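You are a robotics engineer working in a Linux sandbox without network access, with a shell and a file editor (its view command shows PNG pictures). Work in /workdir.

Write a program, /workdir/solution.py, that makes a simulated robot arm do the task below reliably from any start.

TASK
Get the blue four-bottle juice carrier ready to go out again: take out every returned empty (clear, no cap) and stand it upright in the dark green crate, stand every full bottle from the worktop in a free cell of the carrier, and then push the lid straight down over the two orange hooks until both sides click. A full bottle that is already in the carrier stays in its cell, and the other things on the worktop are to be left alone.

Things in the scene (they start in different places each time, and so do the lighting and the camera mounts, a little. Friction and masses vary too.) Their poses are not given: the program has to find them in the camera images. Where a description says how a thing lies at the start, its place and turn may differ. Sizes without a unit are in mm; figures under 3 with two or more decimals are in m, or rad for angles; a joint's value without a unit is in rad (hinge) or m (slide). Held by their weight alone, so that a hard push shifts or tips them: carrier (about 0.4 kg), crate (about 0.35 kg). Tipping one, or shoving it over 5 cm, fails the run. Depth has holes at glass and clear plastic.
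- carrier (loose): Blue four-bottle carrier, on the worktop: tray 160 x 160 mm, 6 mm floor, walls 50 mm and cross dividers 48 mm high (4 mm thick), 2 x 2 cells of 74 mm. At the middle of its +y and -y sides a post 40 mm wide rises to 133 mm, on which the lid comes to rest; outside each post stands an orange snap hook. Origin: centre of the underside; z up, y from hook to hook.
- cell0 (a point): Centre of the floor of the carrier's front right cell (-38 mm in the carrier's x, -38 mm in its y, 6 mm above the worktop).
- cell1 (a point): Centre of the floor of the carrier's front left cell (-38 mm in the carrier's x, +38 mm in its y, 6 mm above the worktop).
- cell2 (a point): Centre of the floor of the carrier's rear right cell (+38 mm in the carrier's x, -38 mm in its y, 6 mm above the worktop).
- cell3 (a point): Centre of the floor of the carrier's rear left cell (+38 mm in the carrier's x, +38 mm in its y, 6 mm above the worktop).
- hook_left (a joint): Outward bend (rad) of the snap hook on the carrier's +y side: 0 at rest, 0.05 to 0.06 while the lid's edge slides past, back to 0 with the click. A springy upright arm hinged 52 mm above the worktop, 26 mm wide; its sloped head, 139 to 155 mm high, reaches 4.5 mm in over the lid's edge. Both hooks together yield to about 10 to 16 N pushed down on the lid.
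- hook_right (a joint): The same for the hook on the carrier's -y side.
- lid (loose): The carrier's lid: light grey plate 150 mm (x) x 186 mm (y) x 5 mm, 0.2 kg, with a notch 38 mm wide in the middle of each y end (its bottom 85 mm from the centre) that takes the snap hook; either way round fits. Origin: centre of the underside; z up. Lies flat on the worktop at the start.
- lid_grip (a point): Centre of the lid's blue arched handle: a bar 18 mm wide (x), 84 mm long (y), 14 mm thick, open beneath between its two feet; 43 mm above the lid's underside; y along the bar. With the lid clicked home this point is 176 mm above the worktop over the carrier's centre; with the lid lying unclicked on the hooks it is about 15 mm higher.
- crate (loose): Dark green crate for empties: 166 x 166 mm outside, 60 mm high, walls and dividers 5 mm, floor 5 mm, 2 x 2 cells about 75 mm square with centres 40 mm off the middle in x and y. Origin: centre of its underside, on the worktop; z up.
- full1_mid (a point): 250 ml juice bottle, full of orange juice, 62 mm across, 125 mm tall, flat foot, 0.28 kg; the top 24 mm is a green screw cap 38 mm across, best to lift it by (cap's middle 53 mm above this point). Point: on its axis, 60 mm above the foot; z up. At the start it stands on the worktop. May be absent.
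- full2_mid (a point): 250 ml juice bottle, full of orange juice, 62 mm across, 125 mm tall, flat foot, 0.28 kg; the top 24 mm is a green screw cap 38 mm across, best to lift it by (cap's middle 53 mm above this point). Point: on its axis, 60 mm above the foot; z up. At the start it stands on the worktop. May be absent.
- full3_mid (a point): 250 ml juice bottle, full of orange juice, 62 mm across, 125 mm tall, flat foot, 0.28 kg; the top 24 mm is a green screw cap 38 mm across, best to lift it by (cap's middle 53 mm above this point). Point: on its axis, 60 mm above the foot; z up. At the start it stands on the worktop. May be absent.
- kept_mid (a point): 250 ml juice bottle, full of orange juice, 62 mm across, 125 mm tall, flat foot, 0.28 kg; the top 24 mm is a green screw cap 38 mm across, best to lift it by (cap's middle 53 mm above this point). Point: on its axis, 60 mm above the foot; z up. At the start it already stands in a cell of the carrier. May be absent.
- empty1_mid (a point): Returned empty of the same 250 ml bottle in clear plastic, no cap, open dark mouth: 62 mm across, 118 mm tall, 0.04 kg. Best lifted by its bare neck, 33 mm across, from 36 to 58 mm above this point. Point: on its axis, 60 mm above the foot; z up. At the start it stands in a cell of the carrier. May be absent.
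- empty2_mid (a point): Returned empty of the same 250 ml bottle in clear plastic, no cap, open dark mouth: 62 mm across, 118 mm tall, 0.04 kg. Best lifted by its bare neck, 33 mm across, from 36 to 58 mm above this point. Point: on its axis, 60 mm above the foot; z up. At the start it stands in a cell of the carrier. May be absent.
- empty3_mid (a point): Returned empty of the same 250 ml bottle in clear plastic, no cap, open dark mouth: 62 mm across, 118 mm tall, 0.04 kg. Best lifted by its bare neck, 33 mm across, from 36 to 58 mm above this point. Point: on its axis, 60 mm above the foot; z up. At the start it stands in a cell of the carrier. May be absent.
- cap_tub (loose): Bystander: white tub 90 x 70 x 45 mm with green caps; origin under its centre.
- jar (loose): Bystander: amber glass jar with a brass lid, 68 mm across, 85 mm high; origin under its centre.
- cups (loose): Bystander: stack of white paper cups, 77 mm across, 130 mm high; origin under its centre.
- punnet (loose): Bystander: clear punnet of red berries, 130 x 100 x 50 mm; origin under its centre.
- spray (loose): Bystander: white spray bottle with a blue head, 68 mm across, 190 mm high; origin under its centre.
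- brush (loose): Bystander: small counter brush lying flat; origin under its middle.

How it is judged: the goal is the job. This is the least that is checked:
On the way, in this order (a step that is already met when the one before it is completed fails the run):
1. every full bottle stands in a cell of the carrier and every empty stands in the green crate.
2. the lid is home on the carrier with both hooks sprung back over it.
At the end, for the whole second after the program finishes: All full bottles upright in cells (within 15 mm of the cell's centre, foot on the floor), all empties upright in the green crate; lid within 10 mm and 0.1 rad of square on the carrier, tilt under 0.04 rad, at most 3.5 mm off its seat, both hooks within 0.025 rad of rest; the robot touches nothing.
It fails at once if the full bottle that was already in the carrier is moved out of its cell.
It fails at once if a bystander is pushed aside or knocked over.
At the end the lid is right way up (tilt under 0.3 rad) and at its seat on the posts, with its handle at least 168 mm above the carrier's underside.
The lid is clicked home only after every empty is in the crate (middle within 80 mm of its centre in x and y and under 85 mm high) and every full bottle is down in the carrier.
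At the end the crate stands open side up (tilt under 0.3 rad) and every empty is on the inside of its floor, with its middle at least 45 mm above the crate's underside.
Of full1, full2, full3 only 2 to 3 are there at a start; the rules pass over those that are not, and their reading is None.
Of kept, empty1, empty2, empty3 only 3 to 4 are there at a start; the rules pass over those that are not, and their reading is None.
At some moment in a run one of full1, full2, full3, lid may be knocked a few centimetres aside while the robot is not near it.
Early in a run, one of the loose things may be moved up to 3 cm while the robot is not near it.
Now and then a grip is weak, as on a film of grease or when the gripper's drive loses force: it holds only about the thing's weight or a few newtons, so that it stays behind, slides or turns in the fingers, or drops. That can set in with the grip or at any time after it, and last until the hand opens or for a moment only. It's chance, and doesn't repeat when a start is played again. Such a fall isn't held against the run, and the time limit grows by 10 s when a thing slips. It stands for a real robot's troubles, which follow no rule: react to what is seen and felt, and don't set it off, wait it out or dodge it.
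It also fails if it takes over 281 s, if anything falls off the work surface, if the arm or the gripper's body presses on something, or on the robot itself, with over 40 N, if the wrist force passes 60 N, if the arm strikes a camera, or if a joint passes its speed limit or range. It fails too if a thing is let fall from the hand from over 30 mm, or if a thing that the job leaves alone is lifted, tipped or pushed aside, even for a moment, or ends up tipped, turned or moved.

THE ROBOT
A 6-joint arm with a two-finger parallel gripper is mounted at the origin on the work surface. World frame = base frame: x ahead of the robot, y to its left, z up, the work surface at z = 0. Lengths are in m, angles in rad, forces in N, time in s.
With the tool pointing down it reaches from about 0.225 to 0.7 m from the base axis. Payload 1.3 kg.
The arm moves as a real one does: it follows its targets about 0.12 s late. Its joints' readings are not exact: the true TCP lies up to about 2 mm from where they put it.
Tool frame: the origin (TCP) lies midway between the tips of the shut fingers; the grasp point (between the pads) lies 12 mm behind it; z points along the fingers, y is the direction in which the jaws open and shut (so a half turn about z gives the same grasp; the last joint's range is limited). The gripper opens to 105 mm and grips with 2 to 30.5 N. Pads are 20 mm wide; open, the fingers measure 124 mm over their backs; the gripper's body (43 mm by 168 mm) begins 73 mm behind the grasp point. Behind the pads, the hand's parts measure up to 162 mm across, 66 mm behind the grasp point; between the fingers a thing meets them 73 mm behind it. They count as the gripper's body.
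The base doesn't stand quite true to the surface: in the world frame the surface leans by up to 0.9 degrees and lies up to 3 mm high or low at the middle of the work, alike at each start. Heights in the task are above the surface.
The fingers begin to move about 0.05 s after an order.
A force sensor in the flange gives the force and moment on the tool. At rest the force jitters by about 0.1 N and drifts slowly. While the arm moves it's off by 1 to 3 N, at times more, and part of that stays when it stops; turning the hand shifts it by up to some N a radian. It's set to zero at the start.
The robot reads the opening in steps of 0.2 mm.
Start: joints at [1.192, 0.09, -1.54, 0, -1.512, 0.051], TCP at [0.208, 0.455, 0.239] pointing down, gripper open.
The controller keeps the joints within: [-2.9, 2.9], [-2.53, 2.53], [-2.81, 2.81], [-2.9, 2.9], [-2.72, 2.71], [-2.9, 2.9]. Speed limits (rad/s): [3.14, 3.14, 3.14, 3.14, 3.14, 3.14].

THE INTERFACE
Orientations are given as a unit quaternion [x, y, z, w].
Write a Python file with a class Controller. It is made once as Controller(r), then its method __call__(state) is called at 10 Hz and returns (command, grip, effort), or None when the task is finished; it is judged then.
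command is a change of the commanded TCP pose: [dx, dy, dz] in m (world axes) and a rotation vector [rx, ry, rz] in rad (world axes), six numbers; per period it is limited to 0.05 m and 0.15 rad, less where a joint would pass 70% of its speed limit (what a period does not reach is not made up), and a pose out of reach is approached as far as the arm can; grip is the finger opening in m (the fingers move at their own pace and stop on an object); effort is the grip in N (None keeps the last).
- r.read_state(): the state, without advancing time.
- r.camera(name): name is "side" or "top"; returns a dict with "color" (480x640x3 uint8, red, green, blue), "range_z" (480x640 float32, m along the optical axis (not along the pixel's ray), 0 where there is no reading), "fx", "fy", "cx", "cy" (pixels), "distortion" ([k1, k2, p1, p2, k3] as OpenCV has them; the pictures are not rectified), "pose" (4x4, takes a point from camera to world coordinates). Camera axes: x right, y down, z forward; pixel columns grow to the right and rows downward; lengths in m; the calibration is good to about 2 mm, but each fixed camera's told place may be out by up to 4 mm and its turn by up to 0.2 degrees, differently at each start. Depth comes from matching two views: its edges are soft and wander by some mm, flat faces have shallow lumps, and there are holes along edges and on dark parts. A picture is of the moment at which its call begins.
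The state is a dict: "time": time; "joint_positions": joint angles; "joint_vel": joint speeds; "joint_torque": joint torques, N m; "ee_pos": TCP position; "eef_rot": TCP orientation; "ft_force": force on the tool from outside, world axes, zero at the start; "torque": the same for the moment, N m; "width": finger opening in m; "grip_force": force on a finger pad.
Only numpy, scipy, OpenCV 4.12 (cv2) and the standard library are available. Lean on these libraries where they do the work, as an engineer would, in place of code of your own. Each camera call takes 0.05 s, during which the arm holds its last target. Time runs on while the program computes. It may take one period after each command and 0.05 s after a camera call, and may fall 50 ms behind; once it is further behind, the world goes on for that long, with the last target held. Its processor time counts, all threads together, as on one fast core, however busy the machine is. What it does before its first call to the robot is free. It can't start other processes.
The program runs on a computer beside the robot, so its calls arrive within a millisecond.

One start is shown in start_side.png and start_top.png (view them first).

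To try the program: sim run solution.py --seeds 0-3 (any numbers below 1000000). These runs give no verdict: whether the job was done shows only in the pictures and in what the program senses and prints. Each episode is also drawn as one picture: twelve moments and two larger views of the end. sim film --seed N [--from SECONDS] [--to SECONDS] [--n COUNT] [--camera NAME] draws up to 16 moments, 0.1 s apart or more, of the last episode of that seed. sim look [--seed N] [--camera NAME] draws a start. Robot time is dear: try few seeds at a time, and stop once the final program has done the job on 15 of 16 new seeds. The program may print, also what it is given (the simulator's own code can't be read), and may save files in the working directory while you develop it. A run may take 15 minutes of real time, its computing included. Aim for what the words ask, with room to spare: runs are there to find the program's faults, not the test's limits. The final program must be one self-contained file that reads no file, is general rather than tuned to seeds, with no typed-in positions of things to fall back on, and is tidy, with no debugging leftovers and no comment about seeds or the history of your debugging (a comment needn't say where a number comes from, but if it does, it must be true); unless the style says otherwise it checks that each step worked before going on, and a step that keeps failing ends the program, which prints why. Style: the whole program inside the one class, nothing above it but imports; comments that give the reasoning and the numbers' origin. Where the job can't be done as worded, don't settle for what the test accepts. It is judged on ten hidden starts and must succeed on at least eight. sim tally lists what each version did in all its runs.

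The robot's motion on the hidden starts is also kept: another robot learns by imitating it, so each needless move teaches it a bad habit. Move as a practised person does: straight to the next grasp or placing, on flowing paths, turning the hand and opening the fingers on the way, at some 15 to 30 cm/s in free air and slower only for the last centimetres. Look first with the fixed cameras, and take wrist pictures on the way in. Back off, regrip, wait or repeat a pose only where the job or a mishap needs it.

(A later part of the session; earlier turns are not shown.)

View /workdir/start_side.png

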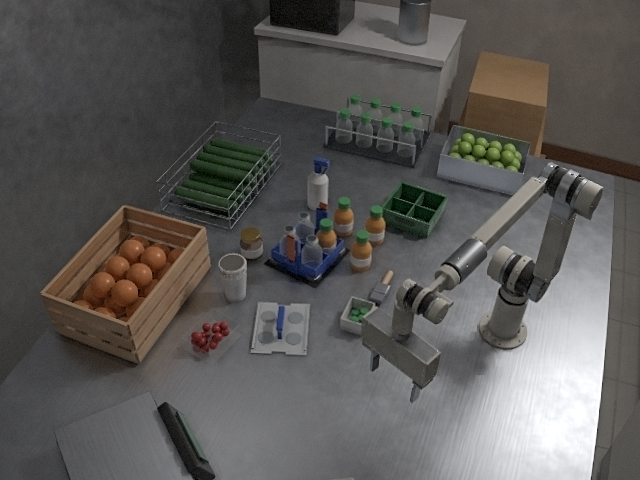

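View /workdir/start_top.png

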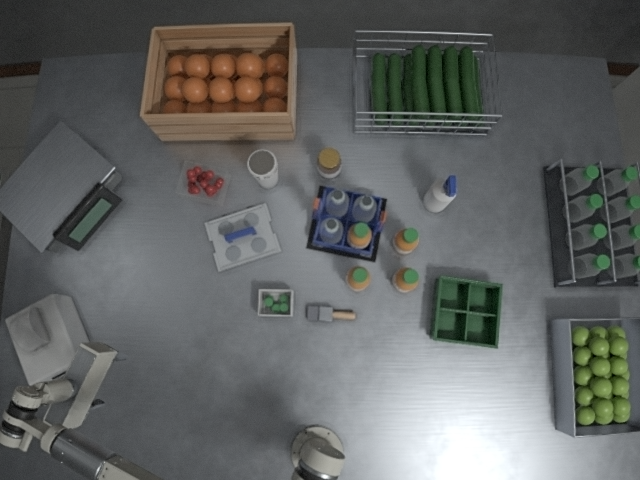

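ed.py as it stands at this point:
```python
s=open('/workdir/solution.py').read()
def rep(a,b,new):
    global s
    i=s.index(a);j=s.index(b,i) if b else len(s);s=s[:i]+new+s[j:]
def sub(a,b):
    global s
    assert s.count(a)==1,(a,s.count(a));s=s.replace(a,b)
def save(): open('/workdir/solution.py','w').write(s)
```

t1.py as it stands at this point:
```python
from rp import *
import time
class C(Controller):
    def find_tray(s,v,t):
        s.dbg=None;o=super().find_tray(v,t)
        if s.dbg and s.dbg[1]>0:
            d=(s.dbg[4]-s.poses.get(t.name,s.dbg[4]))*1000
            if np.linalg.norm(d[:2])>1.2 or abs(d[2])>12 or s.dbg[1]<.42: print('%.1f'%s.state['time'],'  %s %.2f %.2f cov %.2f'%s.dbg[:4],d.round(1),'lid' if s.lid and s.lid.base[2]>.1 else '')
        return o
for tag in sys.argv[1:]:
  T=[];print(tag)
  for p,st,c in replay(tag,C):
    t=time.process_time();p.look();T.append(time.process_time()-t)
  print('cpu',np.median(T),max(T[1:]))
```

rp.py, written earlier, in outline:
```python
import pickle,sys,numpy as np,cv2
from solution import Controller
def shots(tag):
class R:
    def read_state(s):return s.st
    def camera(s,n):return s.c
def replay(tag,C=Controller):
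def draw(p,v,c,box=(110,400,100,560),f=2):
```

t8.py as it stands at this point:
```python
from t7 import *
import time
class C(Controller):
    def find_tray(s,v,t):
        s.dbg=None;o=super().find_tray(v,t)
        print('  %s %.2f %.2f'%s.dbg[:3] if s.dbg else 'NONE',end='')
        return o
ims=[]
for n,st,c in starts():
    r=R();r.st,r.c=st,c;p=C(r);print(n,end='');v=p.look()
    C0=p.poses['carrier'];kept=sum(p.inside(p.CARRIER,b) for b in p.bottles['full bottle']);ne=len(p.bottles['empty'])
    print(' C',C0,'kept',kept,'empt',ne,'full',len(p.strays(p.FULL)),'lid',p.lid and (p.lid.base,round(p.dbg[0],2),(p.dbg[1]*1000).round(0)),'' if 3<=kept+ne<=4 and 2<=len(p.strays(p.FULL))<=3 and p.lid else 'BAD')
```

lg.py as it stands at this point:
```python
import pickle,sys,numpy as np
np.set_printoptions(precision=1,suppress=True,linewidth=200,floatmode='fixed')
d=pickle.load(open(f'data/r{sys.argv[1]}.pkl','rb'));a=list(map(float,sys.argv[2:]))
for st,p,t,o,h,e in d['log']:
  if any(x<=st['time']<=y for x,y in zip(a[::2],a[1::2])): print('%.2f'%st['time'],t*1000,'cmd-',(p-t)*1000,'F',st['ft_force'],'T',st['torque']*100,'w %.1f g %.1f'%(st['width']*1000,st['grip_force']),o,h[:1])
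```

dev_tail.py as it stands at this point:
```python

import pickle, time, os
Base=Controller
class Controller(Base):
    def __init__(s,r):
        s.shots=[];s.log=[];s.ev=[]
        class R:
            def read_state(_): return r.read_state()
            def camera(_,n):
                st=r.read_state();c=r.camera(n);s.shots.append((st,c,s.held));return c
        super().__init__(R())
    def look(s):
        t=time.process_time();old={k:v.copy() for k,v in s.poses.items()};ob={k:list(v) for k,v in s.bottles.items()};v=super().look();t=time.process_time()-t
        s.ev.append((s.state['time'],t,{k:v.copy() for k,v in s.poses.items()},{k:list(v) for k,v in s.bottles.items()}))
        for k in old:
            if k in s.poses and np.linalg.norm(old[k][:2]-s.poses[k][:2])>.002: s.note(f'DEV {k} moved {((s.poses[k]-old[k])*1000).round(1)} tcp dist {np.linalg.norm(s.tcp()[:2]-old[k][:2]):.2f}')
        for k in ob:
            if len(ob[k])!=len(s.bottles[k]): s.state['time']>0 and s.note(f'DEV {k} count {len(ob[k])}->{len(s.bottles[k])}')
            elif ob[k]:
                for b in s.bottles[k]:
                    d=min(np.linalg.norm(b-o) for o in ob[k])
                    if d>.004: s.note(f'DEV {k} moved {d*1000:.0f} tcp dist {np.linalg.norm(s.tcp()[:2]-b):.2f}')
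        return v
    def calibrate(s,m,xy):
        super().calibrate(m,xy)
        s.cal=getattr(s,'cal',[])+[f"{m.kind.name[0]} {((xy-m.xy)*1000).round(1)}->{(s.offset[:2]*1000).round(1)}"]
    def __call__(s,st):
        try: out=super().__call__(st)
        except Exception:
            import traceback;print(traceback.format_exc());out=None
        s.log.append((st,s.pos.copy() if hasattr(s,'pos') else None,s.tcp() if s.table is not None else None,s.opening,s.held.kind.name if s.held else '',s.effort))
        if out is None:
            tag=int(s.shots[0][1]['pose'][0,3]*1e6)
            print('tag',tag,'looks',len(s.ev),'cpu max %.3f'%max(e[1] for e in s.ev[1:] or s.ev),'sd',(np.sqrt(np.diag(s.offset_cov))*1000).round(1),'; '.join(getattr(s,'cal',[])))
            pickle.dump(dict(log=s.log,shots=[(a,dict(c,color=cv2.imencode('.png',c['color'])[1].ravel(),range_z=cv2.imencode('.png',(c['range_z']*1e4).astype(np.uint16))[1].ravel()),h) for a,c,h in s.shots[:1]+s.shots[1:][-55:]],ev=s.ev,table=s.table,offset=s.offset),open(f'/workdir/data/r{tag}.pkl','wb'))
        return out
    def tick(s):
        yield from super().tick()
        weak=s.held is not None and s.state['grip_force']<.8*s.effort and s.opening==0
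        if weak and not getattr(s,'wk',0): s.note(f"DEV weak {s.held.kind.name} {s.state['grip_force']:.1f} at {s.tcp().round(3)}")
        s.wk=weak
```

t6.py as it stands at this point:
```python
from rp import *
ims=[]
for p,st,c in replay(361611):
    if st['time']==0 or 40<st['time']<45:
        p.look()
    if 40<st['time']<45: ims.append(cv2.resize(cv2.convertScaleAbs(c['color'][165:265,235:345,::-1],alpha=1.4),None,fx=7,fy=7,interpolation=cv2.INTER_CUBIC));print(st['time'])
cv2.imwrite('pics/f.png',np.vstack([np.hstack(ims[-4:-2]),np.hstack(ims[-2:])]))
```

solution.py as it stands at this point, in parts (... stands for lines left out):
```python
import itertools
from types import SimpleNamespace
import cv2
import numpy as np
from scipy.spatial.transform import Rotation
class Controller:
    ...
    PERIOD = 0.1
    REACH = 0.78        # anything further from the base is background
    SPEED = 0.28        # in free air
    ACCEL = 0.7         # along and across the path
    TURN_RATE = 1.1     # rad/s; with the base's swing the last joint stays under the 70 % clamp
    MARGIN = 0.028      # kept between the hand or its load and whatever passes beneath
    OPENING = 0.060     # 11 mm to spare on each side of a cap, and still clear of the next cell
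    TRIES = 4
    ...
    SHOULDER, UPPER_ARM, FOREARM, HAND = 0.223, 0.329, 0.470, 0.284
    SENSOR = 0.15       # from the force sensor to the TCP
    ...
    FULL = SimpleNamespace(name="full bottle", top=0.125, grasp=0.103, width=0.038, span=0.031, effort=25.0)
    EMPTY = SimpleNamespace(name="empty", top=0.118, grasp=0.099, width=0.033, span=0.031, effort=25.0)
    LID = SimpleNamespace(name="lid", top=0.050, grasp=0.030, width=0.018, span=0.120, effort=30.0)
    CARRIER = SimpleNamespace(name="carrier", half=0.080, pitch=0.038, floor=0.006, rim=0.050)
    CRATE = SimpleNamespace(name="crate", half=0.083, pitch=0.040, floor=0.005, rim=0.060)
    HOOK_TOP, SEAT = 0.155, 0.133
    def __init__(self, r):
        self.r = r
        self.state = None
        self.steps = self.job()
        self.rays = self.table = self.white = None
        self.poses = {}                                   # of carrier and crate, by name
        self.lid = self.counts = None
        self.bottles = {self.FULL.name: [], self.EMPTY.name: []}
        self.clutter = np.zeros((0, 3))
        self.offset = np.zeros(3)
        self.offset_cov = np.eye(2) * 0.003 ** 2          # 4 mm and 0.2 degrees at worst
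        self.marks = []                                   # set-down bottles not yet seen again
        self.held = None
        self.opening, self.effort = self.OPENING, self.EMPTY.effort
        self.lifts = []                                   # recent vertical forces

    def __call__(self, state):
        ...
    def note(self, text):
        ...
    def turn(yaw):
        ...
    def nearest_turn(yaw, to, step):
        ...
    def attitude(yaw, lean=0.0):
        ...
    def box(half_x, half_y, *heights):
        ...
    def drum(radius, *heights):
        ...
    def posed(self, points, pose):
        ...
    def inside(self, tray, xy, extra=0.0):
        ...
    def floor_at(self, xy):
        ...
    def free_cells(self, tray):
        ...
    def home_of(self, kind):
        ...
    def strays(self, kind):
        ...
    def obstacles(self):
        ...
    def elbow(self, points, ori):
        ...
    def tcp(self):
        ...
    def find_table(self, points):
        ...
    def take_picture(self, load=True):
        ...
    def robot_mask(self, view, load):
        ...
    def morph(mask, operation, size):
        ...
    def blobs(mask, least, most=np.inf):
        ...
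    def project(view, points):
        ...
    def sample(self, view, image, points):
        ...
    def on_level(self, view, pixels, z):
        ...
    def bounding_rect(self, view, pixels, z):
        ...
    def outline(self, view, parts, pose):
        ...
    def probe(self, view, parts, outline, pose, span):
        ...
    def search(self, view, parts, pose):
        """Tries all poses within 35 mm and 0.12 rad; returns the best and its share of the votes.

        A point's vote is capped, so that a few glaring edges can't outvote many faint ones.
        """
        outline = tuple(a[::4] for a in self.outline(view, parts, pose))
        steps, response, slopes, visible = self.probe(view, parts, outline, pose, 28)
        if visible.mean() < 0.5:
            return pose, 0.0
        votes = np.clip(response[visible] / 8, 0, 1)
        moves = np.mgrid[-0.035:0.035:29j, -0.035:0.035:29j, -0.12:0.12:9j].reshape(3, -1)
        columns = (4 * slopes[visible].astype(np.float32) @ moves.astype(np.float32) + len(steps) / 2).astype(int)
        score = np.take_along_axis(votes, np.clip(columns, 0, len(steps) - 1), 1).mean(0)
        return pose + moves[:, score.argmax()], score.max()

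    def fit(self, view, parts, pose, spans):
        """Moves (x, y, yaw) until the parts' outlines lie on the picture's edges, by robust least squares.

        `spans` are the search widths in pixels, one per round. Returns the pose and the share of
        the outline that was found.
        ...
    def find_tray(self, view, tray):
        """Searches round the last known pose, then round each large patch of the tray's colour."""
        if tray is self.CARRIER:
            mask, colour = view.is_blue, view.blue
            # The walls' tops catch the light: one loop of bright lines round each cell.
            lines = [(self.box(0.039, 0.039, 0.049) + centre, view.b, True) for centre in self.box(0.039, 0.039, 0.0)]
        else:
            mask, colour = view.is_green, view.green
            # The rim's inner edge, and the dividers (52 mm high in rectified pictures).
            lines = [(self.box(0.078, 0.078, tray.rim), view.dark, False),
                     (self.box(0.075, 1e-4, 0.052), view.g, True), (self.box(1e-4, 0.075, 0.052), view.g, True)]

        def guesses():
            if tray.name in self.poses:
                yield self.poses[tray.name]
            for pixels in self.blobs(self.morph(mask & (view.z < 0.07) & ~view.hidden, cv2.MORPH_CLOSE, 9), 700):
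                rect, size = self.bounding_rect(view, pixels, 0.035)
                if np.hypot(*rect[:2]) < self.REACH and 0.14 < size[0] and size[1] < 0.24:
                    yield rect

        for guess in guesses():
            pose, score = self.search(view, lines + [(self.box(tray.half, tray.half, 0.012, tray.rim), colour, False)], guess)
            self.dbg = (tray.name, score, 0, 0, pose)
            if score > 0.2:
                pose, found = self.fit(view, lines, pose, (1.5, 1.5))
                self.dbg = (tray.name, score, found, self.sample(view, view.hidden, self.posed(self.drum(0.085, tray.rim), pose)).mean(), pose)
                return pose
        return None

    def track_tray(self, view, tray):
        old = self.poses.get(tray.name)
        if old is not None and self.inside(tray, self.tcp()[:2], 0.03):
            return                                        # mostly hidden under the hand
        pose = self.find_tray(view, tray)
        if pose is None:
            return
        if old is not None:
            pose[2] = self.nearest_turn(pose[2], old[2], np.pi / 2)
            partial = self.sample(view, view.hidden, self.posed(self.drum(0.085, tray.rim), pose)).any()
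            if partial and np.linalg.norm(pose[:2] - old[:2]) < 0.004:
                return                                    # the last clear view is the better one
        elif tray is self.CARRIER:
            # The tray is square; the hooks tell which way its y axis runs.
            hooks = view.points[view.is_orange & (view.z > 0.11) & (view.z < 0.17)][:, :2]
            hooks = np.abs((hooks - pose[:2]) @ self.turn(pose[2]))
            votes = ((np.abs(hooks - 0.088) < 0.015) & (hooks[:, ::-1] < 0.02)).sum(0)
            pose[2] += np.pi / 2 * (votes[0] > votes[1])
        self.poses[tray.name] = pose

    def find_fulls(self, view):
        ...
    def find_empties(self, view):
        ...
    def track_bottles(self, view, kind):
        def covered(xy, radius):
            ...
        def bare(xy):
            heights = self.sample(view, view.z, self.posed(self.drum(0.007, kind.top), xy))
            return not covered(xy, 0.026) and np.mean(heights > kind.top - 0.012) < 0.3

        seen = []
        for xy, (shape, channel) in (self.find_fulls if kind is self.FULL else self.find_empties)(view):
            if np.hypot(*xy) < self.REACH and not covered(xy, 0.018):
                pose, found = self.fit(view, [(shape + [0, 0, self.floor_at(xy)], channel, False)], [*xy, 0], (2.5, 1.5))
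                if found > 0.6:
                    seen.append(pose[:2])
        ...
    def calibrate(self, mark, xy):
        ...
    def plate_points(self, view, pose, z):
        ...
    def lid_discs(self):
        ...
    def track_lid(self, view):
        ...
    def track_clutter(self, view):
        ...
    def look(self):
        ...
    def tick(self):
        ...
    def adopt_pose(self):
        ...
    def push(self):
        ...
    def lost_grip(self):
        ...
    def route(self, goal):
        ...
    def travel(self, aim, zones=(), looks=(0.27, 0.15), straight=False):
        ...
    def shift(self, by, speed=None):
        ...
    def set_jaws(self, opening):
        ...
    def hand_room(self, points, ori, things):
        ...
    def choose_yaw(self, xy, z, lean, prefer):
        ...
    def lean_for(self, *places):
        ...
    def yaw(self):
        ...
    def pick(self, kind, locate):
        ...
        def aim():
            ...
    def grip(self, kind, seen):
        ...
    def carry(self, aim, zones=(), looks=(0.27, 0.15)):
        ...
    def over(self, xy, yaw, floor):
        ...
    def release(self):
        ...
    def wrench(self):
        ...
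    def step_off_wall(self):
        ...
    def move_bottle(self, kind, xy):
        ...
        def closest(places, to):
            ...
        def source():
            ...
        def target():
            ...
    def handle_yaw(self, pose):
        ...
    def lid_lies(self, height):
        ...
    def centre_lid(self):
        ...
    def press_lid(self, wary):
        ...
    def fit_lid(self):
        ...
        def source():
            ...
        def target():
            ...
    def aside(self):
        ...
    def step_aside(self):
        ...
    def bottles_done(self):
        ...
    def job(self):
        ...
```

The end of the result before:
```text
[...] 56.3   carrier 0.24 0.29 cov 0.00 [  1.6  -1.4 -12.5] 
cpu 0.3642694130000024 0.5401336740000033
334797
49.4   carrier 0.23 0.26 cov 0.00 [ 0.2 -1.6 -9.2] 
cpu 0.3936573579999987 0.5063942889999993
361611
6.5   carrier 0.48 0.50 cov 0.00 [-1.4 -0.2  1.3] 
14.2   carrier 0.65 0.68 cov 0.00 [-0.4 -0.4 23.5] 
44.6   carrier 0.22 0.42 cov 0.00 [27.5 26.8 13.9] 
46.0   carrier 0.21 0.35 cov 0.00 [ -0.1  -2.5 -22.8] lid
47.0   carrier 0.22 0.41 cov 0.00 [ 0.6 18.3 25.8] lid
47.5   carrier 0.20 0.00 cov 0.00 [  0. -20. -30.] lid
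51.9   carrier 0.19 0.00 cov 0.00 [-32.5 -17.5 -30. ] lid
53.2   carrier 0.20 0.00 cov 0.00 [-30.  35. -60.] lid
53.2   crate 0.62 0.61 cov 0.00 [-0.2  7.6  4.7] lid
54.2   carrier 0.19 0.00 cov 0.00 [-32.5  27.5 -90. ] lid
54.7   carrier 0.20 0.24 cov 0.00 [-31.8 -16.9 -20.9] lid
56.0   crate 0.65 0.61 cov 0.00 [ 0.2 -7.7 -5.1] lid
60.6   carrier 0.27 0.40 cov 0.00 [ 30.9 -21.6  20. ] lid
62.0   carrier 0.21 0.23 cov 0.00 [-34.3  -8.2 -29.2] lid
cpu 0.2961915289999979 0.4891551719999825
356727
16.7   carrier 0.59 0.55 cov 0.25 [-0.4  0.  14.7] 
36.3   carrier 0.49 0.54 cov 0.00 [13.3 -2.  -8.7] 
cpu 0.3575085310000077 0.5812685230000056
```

```bash
cd /workdir; python3 - <<'E'
from ed import *
rep('        votes = np.clip(response','    def fit(','''        votes = np.clip(response[visible] / 8, 0, 1)
        moves = [np.linspace(-0.035, 0.035, 29)] * 2 + [np.linspace(-0.12, 0.12, 9)]
        x, y, yaw = (np.outer(4 * slope, move).astype(np.float32) for slope, move in zip(slopes[visible].T, moves))
        columns = (x[:, :, None, None] + y[:, None, :, None] + (yaw + len(steps) / 2)[:, None, None, :]).astype(np.int16)
        score = np.mean([row.take(picks, mode="clip") for row, picks in zip(votes, columns)], axis=0)
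        best = np.unravel_index(score.argmax(), score.shape)
        if score[14, 14, 4] > score[best] - 0.08:         # no clear sign of a move
            return pose, score[14, 14, 4]
        return pose + [move[k] for move, k in zip(moves, best)], score[best]

''')
sub("if score > 0.2:","if score > 0.36:")
rep("            for pixels in self.blobs(self.morph(mask & (view.z < 0.07)","        for guess in guesses","""            for mask in (strong, cv2.blur(colour, (5, 5)) > 4):       # the second for heavy glare
                for pixels in self.blobs(self.morph(mask & (view.z < 0.07) & ~view.hidden, cv2.MORPH_CLOSE, 9), 700):
                    rect, size = self.bounding_rect(view, pixels, 0.035)
                    if np.hypot(*rect[:2]) < self.REACH and 0.14 < size[0] and size[1] < 0.24:
                        yield rect

""")
sub("mask, colour = view.is_blue","strong, colour = view.is_blue");sub("mask, colour = view.is_green","strong, colour = view.is_green")
sub("""                yield self.poses[tray.name]
""","""                yield self.poses[tray.name]
                if self.covers(view, tray):
                    return
""")
sub("""            partial = self.sample(view, view.hidden, self.posed(self.drum(0.085, tray.rim), pose)).any()
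            if partial and np""","""            if self.covers(view, tray) and np""")
sub("    def track_tray(","""    def covers(self, view, tray):
        return self.sample(view, view.hidden, self.posed(self.drum(0.085, tray.rim), self.poses[tray.name])).any()

    def track_tray(""")
sub("view.points[view.is_orange & (view.z > 0.11) & (view.z < 0.17)]","view.points[(view.z > 0.11) & (view.z < 0.17)]")
sub("""            hooks = np.abs((hooks - pose[:2]) @ self.turn(pose[2]))
            votes = ((np.abs(hooks - 0.088) < 0.015)""","""            hooks = np.abs((hooks - pose[:2]) @ self.turn(pose[2]))
            votes = ((np.abs(hooks - 0.085) < 0.012)""")
sub("""                if found > 0.6:
                    seen.append(pose[:2])""","""                seen.append(pose[:2] if found > 0.6 else xy)""")
sub("        self.r = r\n","        cv2.setNumThreads(1)                              # all threads' time counts\n        self.r = r\n")
save()
E
python3 t1.py 338551 360447 361611; cat > t10.py <<'E'
from rp import *
import cProfile,pstats
pr=cProfile.Profile();n=0
for p,st,c in replay(360447):
    pr.enable();p.look();pr.disable();n+=1
print(n);pstats.Stats(pr).sort_stats('cumtime').print_stats(22)
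E
python3 t10.py | cut -c1-130; sed -i 's/ and (p.lid.base.*round(0)),/ and p.lid.base,/' t8.py; python3 t8.py | awk '/BAD/{print} END{print NR}';python3 t8.py | grep -o 'C \[[^]]*\]' | awk '{gsub(/[][]/,"");y=$4; while(y>1.57)y-=3.1416; while(y<-1.57)y+=3.1416; printf "%.2f ",y}'
```

```text
338551
32.1   carrier 0.40 0.40 cov 0.15 [ 0.3 -0.1  2. ] 
36.4   carrier 0.24 0.00 cov 0.00 [ -5. -10. -90.] 
cpu 0.08682668700000007 0.10851975999999985
360447
1.7   crate 0.81 0.56 cov 0.40 [-1.4  0.1  6.8] 
21.2   carrier 0.59 0.59 cov 0.10 [  2.5  11.6 -76.3] 
50.1   carrier 0.22 0.00 cov 0.00 [0. 0. 0.] 
cpu 0.08675783399999926 0.11473019199999968
361611
6.5   carrier 0.48 0.50 cov 0.00 [-1.4 -0.2  1.5] 
14.2   carrier 0.60 0.68 cov 0.00 [-0.4 -0.3 23.3] 
44.6   carrier 0.22 0.00 cov 0.00 [27.5 25.  30. ] 
46.0   carrier 0.24 0.00 cov 0.00 [ -7.5   0.  -60. ] lid
47.0   carrier 0.22 0.00 cov 0.00 [ 27.5   0.  -30. ] lid
47.5   carrier 0.24 0.00 cov 0.00 [ -7.5   0.  -60. ] lid
51.9   carrier 0.22 0.00 cov 0.00 [30.   2.5 30. ] lid
53.2   carrier 0.23 0.00 cov 0.00 [ 30.  -12.5   0. ] lid
54.2   carrier 0.22 0.00 cov 0.00 [30.   2.5 30. ] lid
54.7   carrier 0.23 0.00 cov 0.00 [ -7.5   0.  -60. ] lid
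60.6   carrier 0.23 0.00 cov 0.00 [-10.   0. -60.] lid
62.0   carrier 0.25 0.00 cov 0.00 [ -7.5   0.  -60. ] lid
cpu 0.08510056350000017 0.11162042400000072
39
         693272 function calls (692493 primitive calls) in 3.883 seconds

   Ordered by: cumulative time
   List reduced from 254 to 22 due to restriction <22>

   ncalls  tottime  percall  cumtime  percall filename:lineno(function)
       39    0.002    0.000    3.882    0.100 /workdir/solution.py:480(look)
       78    0.012    0.000    1.381    0.018 /workdir/solution.py:389(track_bottles)
       78    0.004    0.000    1.199    0.015 /workdir/solution.py:354(track_tray)
      269    0.137    0.001    1.193    0.004 /workdir/solution.py:294(fit)
       61    0.007    0.000    1.172    0.019 /workdir/solution.py:319(find_tray)
      634    0.185    0.000    0.804    0.001 /workdir/solution.py:255(probe)
       61    0.169    0.003    0.731    0.012 /workdir/solution.py:275(search)
       39    0.274    0.007    0.549    0.014 /workdir/solution.py:159(take_picture)
     6072    0.069    0.000    0.465    0.000 /workdir/solution.py:212(project)
       37    0.030    0.001    0.447    0.012 /workdir/solution.py:438(track_lid)
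     6072    0.380    0.000    0.380    0.000 {projectPoints}
      418    0.022    0.000    0.375    0.001 /workdir/solution.py:381(find_empties)
     2672    0.061    0.000    0.344    0.000 /workdir/solution.py:217(sample)
       39    0.115    0.003    0.303    0.008 /workdir/solution.py:467(track_clutter)
      330    0.073    0.000    0.287    0.001 /workdir/solution.py:234(outline)
      161    0.020    0.000    0.274    0.002 /workdir/solution.py:373(find_fulls)
     5279    0.073    0.000    0.271    0.000 /workdir/solution.py:93(posed)
     2541    0.040    0.000    0.239    0.000 /workdir/solution.py:88(drum)
     1341    0.039    0.000    0.224    0.000 /workdir/solution.py:202(blobs)
     9616    0.201    0.000    0.201    0.000 {method 'reduce' of 'numpy.ufunc' objects}
      119    0.169    0.001    0.169    0.001 {connectedComponentsWithStats}


62
-0.24 0.23 -0.21 0.04 -0.22 -0.12 -0.06 -0.14 0.14 0.14 -0.18 -0.24 0.17 0.07 -0.23 -0.14 0.09 -0.07 0.07 0.15 -0.10 -0.07 0.10 -0.02 0.10 -0.08 -0.08 0.08 0.05 0.04 -0.14 -0.11 -0.23 0.10 -0.21 0.00 -0.19 0.06 -0.10 0.22 -0.11 0.24 -0.05 0.22 -0.12 0.24 0.18 0.11 -0.21 0.01 -0.21 -0.24 -0.20 -0.13 0.17 0.04 -0.12 -0.14 0.24 0.10 -0.07 -0.24
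```

```bash
cd /workdir; rm data/r*.pkl; sed -i "s/'; '.join(getattr(s,'cal',\[\]))/'; '.join(getattr(s,'cal',[])[:6])/" dev_tail.py; for s in 13-13 15-15 17-17 25-25 28-29 38-38; do ./go.sh $s | grep -v -e drawn -e printed -e ' run$' | sed 's/(forces smoothed[^)]*)//'; done
```

```text
seed 13: ran (43.94 s, 0.49 s of it while the program computed)
  peaks : {'wrist_N': 24.87, 'joint_speed': 0.45}
    14.9 s: DEV weak empty 4.7 at [0.638 0.129 0.105]
    14.9 s: weak grip on the empty (5 N): gripping it anew
    38.4 s: DEV centre [-0.7 -0.7  2.6] 0.31 -0.0006
    40.0 s: DEV pressed 0.1325
    42.2 s: DEV lid [3.9 0.6 0.2] 0.1320 [-0. -0.  1.]
    42.2 s: the bottles are in place and the lid is home
    tag 356727 looks 30 cpu max 0.144 sd [1.5 2.5] e [2.4 0. ]->[-1.1  0.5]; f [-1.7  0.5]->[-0.2  0.1]; f [-0.3 -0.5]->[-0.2 -0.1]; e [ 1.3 -0.8]->[-0.2  0.2]
seed 15: ran (53.12 s, 0.62 s of it while the program computed)
  peaks : {'wrist_N': 24.31, 'joint_speed': 0.28}
    36.4 s: DEV carrier moved [ 5.  -2.6 27.2] tcp dist 0.40
    36.4 s: DEV full bottle moved 6 tcp dist 0.39
    36.4 s: DEV full bottle moved 14 tcp dist 0.33
    47.4 s: DEV centre [-0.   1.7 -7.6] 0.35 0.0004
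    49.0 s: DEV pressed 0.1321
    51.2 s: DEV lid [ 2.6  1.6 -0.5] 0.1328 [-0. -0.  1.]
    51.2 s: the bottles are in place and the lid is home
    tag 328734 looks 41 cpu max 0.152 sd [1.2 1.9] e [-1.8  1.3]->[ 1.6 -0.7]; e [-0.4 -0.7]->[ 1.7 -0.8]; e [-0.8 -1. ]->[ 1.9 -0.9]; f [ 0.3 -0.9]->[ 1.9 -0.9]; f [-0.3 -1.2]->[ 1.9 -0.9]; f [-0.2 -1.3]->[2.3 0.1]
seed 17: ran (44.11 s, 0.51 s of it while the program computed)
  peaks : {'wrist_N': 25.05, 'joint_speed': 0.26}
    8.8 s: DEV empty moved 6 tcp dist 0.19
    38.4 s: DEV centre [-0.7 -1.2 -5.3] 0.36 0.0004
    40.0 s: DEV pressed 0.1320
    42.2 s: DEV lid [ -0.4   1.1 -30.5] 0.1323 [-0. -0.  1.]
    42.2 s: the bottles are in place and the lid is home
    tag 361611 looks 31 cpu max 0.140 sd [1.4 2.5] e [-5.5  3.3]->[ 4.6 -2.1]; e [-0.3  1. ]->[ 4.9 -2.3]; e [-0.7  0.1]->[ 5.2 -2.4]; f [0.1 0.6]->[ 5.1 -2.6]; f [-0.1  0.3]->[ 5.1 -2.8]
seed 25: ran (44.33 s, 0.53 s of it while the program computed)
  peaks : {'wrist_N': 25.46, 'joint_speed': 0.25}
    17.1 s: DEV carrier moved [-5.5 -0.3 34.2] tcp dist 0.19
    38.7 s: DEV centre [ 0.9  1.1 -9.8] 0.22 0.0008
    40.4 s: DEV pressed 0.1325
    42.5 s: DEV lid [ 2.6  0.2 -0.9] 0.1325 [-0. -0.  1.]
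    42.5 s: the bottles are in place and the lid is home
    tag 330547 looks 29 cpu max 0.143 sd [1.4 2.7] e [-1.   2.9]->[ 1.8 -0.8]; f [-3.1 -1.1]->[ 2.7 -1.2]; e [1.8 0.5]->[ 2.4 -1.1]; f [-1.6 -0.7]->[ 2.7 -1.2]; e [0.9 1.7]->[ 2.7 -1.2]
seed 28: ran (49.73 s, 0.57 s of it while the program computed)
  peaks : {'wrist_N': 24.19, 'joint_speed': 0.32}
    4.3 s: DEV weak empty 14.0 at [0.492 0.134 0.282]
    32.0 s: DEV carrier moved [-2.8 -2.5  9.3] tcp dist 0.50
    32.0 s: DEV full bottle moved 12 tcp dist 0.48
    44.2 s: DEV centre [ 2.7 -1.9 -6.1] 0.29 0.0002
    45.8 s: DEV pressed 0.1330
    47.9 s: DEV lid [ 2.8  1.8 -1.4] 0.1328 [-0. -0.  1.]
    47.9 s: the bottles are in place and the lid is home
    tag 355166 looks 38 cpu max 0.147 sd [0.7 0.8] e [-1.3  2.9]->[ 1.5 -0.7]; f [ 0.4 -0.6]->[ 1.3 -0.6]; e [0.  2.1]->[ 1.6 -0.8]; f [-0.6 -0.9]->[ 1.7 -0.8]; e [-1.5  3.4]->[ 0.3 -4. ]; f [-1.2  0.5]->[ 0.2 -4.2]
seed 29: ran (50.24 s, 0.49 s of it while the program computed)
  peaks : {'wrist_N': 24.27, 'joint_speed': 0.32}
    24.1 s: DEV full bottle moved 37 tcp dist 0.15
    44.6 s: DEV centre [ 0.5  0.7 -4.7] 0.35 0.0009
    46.1 s: DEV pressed 0.1329
    48.4 s: DEV lid [ 1.3 -0.4  1.2] 0.1327 [-0. -0.  1.]
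    48.4 s: the bottles are in place and the lid is home
    tag 357518 looks 36 cpu max 0.121 sd [1.3 2.6] e [1.5 0.9]->[-0.6  0.3]; f [-3.3 -0.3]->[ 0.7 -0.3]; e [ 2.7 -0.7]->[ 0.1 -0. ]; f [-0.8  0.8]->[ 0.4 -0.2]; e [ 1.8 -0.6]->[ 0.1 -0.1]; f [-0.3  0.1]->[ 0.1 -0.3]
seed 38: ran (46.26 s, 0.46 s of it while the program computed)
  peaks : {'wrist_N': 24.81, 'joint_speed': 0.38}
    3.7 s: DEV full bottle moved 27 tcp dist 0.40
    40.4 s: DEV centre [-3.4 -3.1  2.3] 0.32 -0.0012
    42.2 s: DEV pressed 0.1323
    44.5 s: DEV lid [ 1.   0.6 -2.1] 0.1337 [-0. -0.  1.]
    44.5 s: the bottles are in place and the lid is home
    tag 331549 looks 35 cpu max 0.153 sd [1.8 2.2] e [0.9 1.1]->[ 0.3 -0.2]; e [0.8 0.5]->[ 0.3 -0.2]; f [ 0.3 -0.4]->[ 0.3 -0.2]; f [ 0.6 -0. ]->[ 0.3 -0.1]; f [-0.2  0.1]->[ 0.4 -0. ]
```

```bash
cd /workdir; cat > t6.py <<'E'
from rp import *
ims=[]
for p,st,c in replay(361611):
    if 36<st['time']<45:
        ims.append(cv2.resize(cv2.convertScaleAbs(c['color'][165:265,235:345,::-1],alpha=1.4),None,fx=4,fy=4,interpolation=cv2.INTER_CUBIC));print(st['time'])
A=np.hstack(ims[-4:]);ims=[]
for p,st,c in replay(357518):
    if 20<st['time']<26:
        ims.append(cv2.resize(cv2.convertScaleAbs(c['color'][130:330,280:500,::-1],alpha=1.4),None,fx=2,fy=2,interpolation=cv2.INTER_CUBIC));print(st['time'],st['ee_pos'])
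cv2.imwrite('pics/f.png',np.vstack([A,np.hstack((ims+ims)[:4])]))
E
python3 t6.py; python3 lg.py 361611 38.3 40.3; python3 lg.py 355166 4 5.2
```

View /workdir/pics/f.png

```text
37.05
37.4
38.35
40.2
42.25
20.1 [ 0.463 -0.341  0.099]
20.75 [ 0.464 -0.337  0.139]
21.3 [ 0.511 -0.237  0.175]
22.65 [ 0.574 -0.088  0.102]
24.1 [ 0.61  -0.018  0.289]
38.35 [640.7 100.2 200.5] cmd- [-0.5 -0.3 -9.8] F [ 1.7 -2.9 -1.4] T [18.0  5.7 11.9] w 17.8 g 30.0 0.0 l
38.50 [641.2 100.5 195.1] cmd- [-1.0 -0.6 -6.9] F [ 1.4 -3.4 -1.7] T [14.9  7.3 11.6] w 17.8 g 30.0 0.0 l
38.60 [640.5 100.3 191.6] cmd- [-0.4 -0.4 -5.9] F [ 1.7 -3.8 -2.1] T [13.8 11.1 11.5] w 17.8 g 30.0 0.0 l
38.70 [640.1 100.2 188.7] cmd- [ 0.0 -0.3 -5.4] F [ 1.5 -3.2 -2.0] T [12.1  8.2 10.4] w 17.8 g 30.0 0.0 l
38.80 [640.1 100.2 186.4] cmd- [ 0.1 -0.2 -5.7] F [ 1.8 -3.7 -1.8] T [14.6  7.8 10.8] w 17.8 g 30.0 0.0 l
38.90 [640.1 100.2 184.2] cmd- [ 0.0 -0.2 -6.0] F [ 1.6 -3.6 -0.8] T [14.9  6.9 10.7] w 17.8 g 30.0 0.0 l
39.00 [640.2  99.8 181.7] cmd- [-0.1  0.1 -6.0] F [ 1.7 -5.1 -0.5] T [ 0.3  9.7 11.0] w 17.8 g 30.0 0.0 l
39.10 [640.5  99.9 179.8] cmd- [-0.3  0.0 -6.5] F [ 1.2 -3.9  1.6] T [ 7.3 14.7 10.5] w 17.8 g 30.0 0.0 l
39.20 [640.9 100.0 178.2] cmd- [-0.8 -0.0 -7.5] F [ 1.7 -3.7  3.5] T [ 5.2 13.4 10.9] w 17.8 g 30.0 0.0 l
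39.30 [641.2 100.0 176.3] cmd- [-1.1 -0.0 -8.1] F [ 2.1 -4.4  4.9] T [ 7.7 13.5  9.3] w 17.8 g 30.0 0.0 l
39.40 [641.5 100.0 174.6] cmd- [-1.3 -0.1 -8.9] F [ 2.2 -4.8  4.7] T [ 4.7 15.9 11.8] w 17.8 g 30.0 0.0 l
39.50 [641.0  99.8 170.4] cmd- [-0.9  0.1 -7.2] F [ 2.8 -4.5  0.5] T [-11.3  -1.3   9.1] w 17.8 g 30.0 0.0 l
39.60 [639.4  99.5 164.6] cmd- [ 0.7  0.4 -3.9] F [ 1.3 -2.9  1.9] T [-5.4 10.5  8.9] w 17.8 g 30.0 0.0 l
39.70 [640.2  99.7 164.4] cmd- [-0.1  0.2 -6.2] F [-0.9 -4.4  8.5] T [-27.6  54.7   8.3] w 17.8 g 30.0 0.0 l
39.80 [641.1  99.9 164.3] cmd- [-0.9  0.1 -8.6] F [-2.1 -4.0 14.2] T [-34.1  94.2  10.5] w 17.8 g 30.0 0.0 l
39.90 [642.0 100.0 164.3] cmd- [ -1.8  -0.1 -11.1] F [-4.0 -4.2 18.7] T [-36.3 125.8  10.4] w 17.8 g 30.0 0.0 l
40.00 [642.9 100.2 164.2] cmd- [-2.8 -0.2  0.0] F [-4.7 -4.9 23.8] T [-31.8 148.4   9.2] w 17.8 g 30.0 0.0 l
40.10 [643.4 100.3 164.3] cmd- [-3.2 -0.3 -0.0] F [-3.8 -5.2 22.8] T [-31.7 133.5  11.9] w 17.8 g 30.0 0.06 
40.20 [641.3 100.2 162.6] cmd- [-1.1 -0.3  1.6] F [ 1.0 -2.8 -1.3] T [16.4 14.5 11.5] w 22.8 g 0.0 0.06 
4.05 [487.5 162.7 254.9] cmd- [  1.9 -11.9  25.4] F [-0.1  0.1 -0.1] T [-1.3 -0.2 -0.7] w 32.4 g 25.0 0.0 e
4.15 [487.5 161.5 268.7] cmd- [  4.4 -29.0  15.6] F [0.2 0.9 0.2] T [ 4.3 -0.6  0.4] w 32.4 g 25.0 0.0 e
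4.25 [488.8 152.3 277.1] cmd- [  6.8 -45.1   8.5] F [-2.2  0.9 -0.8] T [5.1 0.7 0.4] w 32.4 g 25.0 0.0 e
4.35 [491.5 134.4 281.9] cmd- [  8.0 -54.3   3.1] F [-0.1 -1.1 -1.3] T [ 4.2  2.6 -0.4] w 32.5 g 14.0 0.0 e
4.45 [495.9 110.5 285.2] cmd- [  7.6 -57.5  -2.1] F [-1.1 -0.8 -0.4] T [ 0.1 -1.2  1.1] w 32.9 g 3.0 0.0 e
4.55 [500.4  83.7 286.5] cmd- [  7.0 -57.7  -6.1] F [-1.1 -0.7 -0.7] T [-1.5 -1.0 -0.5] w 32.2 g 25.0 0.0 e
4.65 [503.8  56.3 285.5] cmd- [  7.5 -57.3  -8.6] F [-0.8  0.4 -0.5] T [-0.9 -0.9  0.0] w 32.2 g 25.0 0.0 e
4.75 [507.3  29.2 285.2] cmd- [  7.8 -57.0 -12.2] F [-0.2 -0.2  1.2] T [-1.0  0.1 -1.1] w 32.2 g 25.0 0.0 e
4.85 [510.2   2.2 281.2] cmd- [  8.8 -56.8 -12.8] F [ 1.2 -0.0  0.9] T [-1.4 -0.3  0.9] w 32.2 g 25.0 0.0 e
4.95 [513.3 -24.7 276.0] cmd- [  9.5 -56.7 -12.6] F [-2.2  1.4 -0.8] T [-1.5  1.2  0.6] w 32.2 g 25.0 0.0 e
5.10 [517.6 -56.1 270.5] cmd- [  9.1 -51.9 -12.6] F [-0.7  0.8 -1.1] T [5.6 1.0 1.3] w 32.2 g 25.0 0.0 e
5.20 [521.2 -78.3 266.9] cmd- [  9.3 -56.2 -15.0] F [-0.3  1.4 -0.1] T [-1.0  1.2  1.6] w 32.2 g 25.0 0.0 e
```

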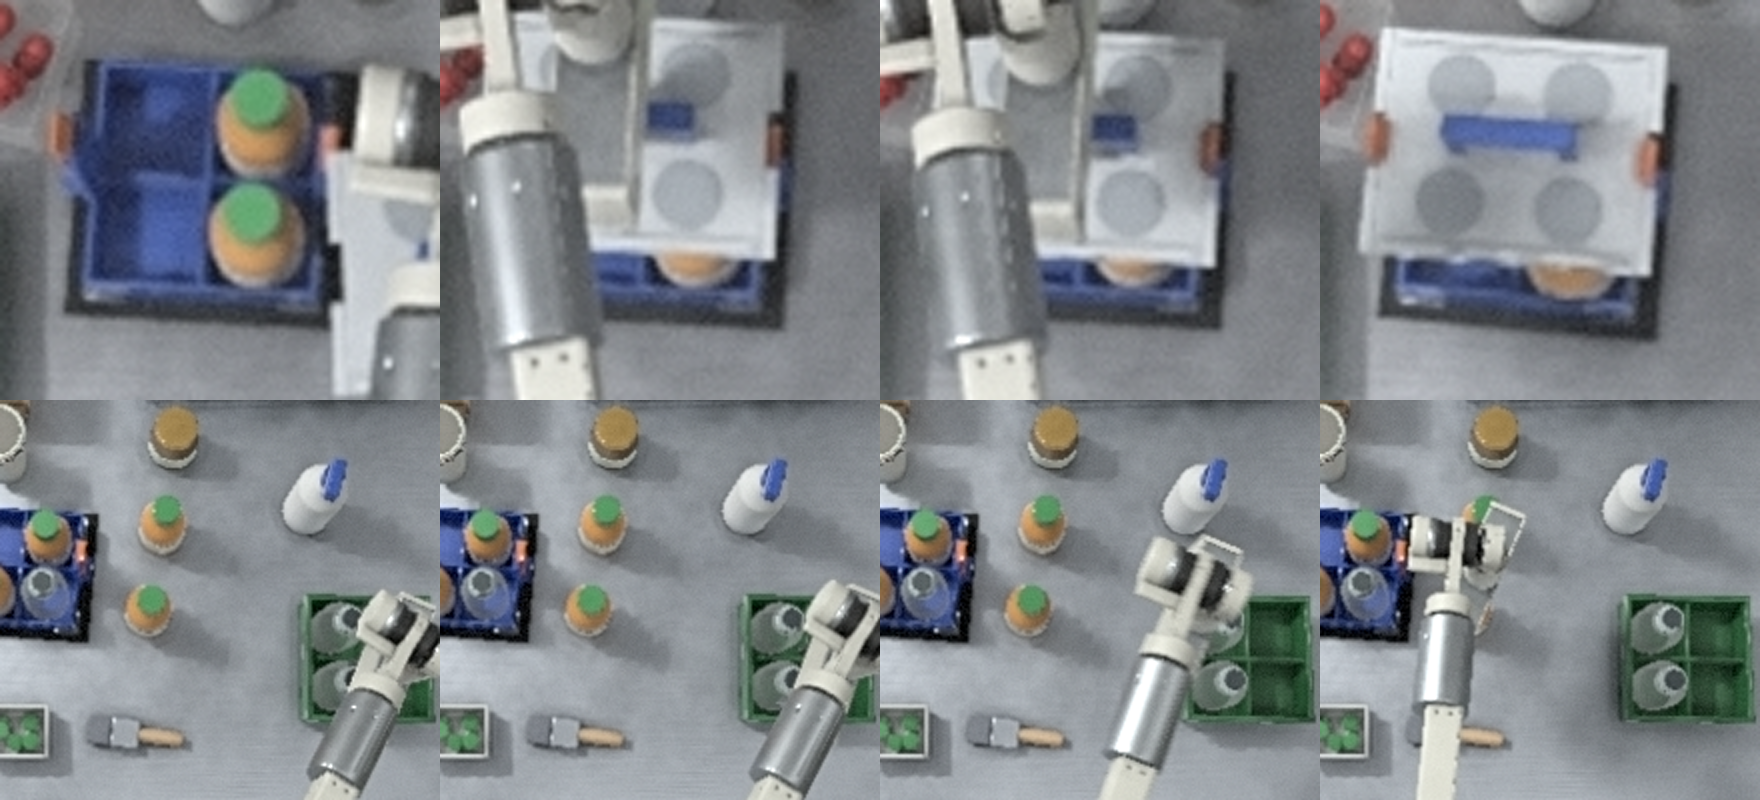

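```bash
cd /workdir; cat > go.sh <<'E'
#!/bin/bash
cd /workdir; cat solution.py dev_tail.py $2 > dev.py; sim run dev.py --seeds $1 | grep -v -e drawn -e printed -e ' run$' | sed 's/(forces smoothed[^)]*)//'
E
cat > inj1.py <<'E'
    n=0;nl=0
    def release(s):
        s.n+=1
        yield from super().release()
    def over(s,xy,yaw,floor):
        o=super().over(xy,yaw,floor)
        if s.held.kind is not s.LID: o[:2]+=np.array([(.010,0),(0,.011),(-.009,-.009),(0.,-.012),(-.011,0),(.009,-.009)])[s.n%6]
        return o
    def centre_lid(s):
        super().centre_lid();s.nl+=1
        if s.nl==1: s.pos[:2]+=(.009,0) if s.counts['empty']==2 else (0,.006)
E
./go.sh 0-1 inj1.py
```

```text
seed 0: ran (47.13 s, 0.47 s of it while the program computed)
  peaks : {'wrist_N': 31.51, 'joint_speed': 0.42}
    8.2 s: the empty met a wall [-5.6  2.9 24.9] [ 0.025 -0.008]
    11.6 s: DEV empty moved 7 tcp dist 0.11
    16.3 s: the full bottle met a wall [-11.   -5.8  33.7] [0.004 0.026]
    19.4 s: DEV full bottle moved 7 tcp dist 0.11
    20.6 s: DEV weak empty 10.5 at [0.61  0.163 0.257]
    21.9 s: DEV carrier moved [  2.1   2.  -21.8] tcp dist 0.27
    25.2 s: DEV empty moved 9 tcp dist 0.15
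    30.9 s: the full bottle met a wall [-3.7  5.2 23. ] [-0.007 -0.025]
    32.7 s: the full bottle met a wall [-3.5  3.1 14. ] [-0.004 -0.022]
    34.6 s: the full bottle met a wall [-2.   3.9 15.3] [-0.012 -0.024]
    36.9 s: DEV full bottle moved 5 tcp dist 0.05
    41.6 s: DEV centre [-0.2 -1.  -0.8] 0.39 0.0001
    43.2 s: DEV pressed 0.1330
    45.4 s: DEV lid [13.3 -0.1 -5.1] 0.1328 [-0. -0.  1.]
    45.4 s: the bottles are in place and the lid is home
    tag 338551 looks 28 cpu max 0.135 sd [1.7 2.8] e [-4.7 -8. ]->[-2.5  1.1]
seed 1: ran (71.48 s, 0.68 s of it while the program computed)
  peaks : {'wrist_N': 28.56, 'joint_speed': 0.37}
    8.1 s: the empty met a wall [-4.6  0.8 22.4] [ 0.032 -0.007]
    11.9 s: DEV crate moved [  2.2   0.4 -27.6] tcp dist 0.24
    11.9 s: DEV empty moved 5 tcp dist 0.23
    12.2 s: DEV weak full bottle 7.7 at [ 0.374 -0.202  0.103]
    12.2 s: weak grip on the full bottle (8 N): gripping it anew
    17.1 s: the full bottle met a wall [-3.6  3.3 24.6] [-0.024  0.005]
    18.9 s: the full bottle met a wall [-2.9  4.9 15.7] [-0.029 -0.014]
    20.7 s: the full bottle met a wall [-1.9  2.9 13.9] [-0.027 -0.003]
    25.6 s: DEV full bottle moved 7 tcp dist 0.18
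    26.5 s: DEV weak empty 18.7 at [ 0.466 -0.32   0.25 ]
    28.6 s: the empty met a wall [-3.   5.3 22.2] [ 0.    -0.025]
    32.6 s: DEV empty moved 7 tcp dist 0.28
    36.2 s: the full bottle met a wall [-3.   2.7 27.5] [-0.027 -0.001]
    38.0 s: the full bottle met a wall [-4.1  3.3 18. ] [-0.034 -0.004]
    39.9 s: the full bottle met a wall [-2.4  3.8 20.5] [-0.036 -0.003]
    43.2 s: DEV full bottle moved 73 tcp dist 0.13
    45.4 s: DEV full bottle moved 7 tcp dist 0.20
    49.2 s: DEV empty moved 9 tcp dist 0.20
    54.5 s: the full bottle met a wall [-10.6  -0.9  29.8] [0.028 0.006]
    55.8 s: DEV full bottle moved 8 tcp dist 0.08
    57.2 s: DEV carrier moved [ 5.4 -1.  29.5] tcp dist 0.12
    57.2 s: DEV full bottle moved 5 tcp dist 0.08
    57.2 s: DEV full bottle moved 4 tcp dist 0.16
    57.2 s: DEV full bottle moved 7 tcp dist 0.11
    62.1 s: DEV centre [ 0.8 -3.1  0.2] 0.30 0.0018
    62.6 s: the lid met the top of a hook; has the carrier moved?
    65.7 s: DEV centre [ 0.3 -4.6 -0. ] 0.28 0.0052
    67.3 s: DEV pressed 0.1290
    69.5 s: DEV lid [ 2.7 -0.9  0.4] 0.1324 [-0. -0.  1.]
    69.5 s: the bottles are in place and the lid is home
    tag 323461 looks 40 cpu max 0.155 sd [1.6 2.8] e [ 5.6 -7.6]->[ 2.8 -1.3]
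```

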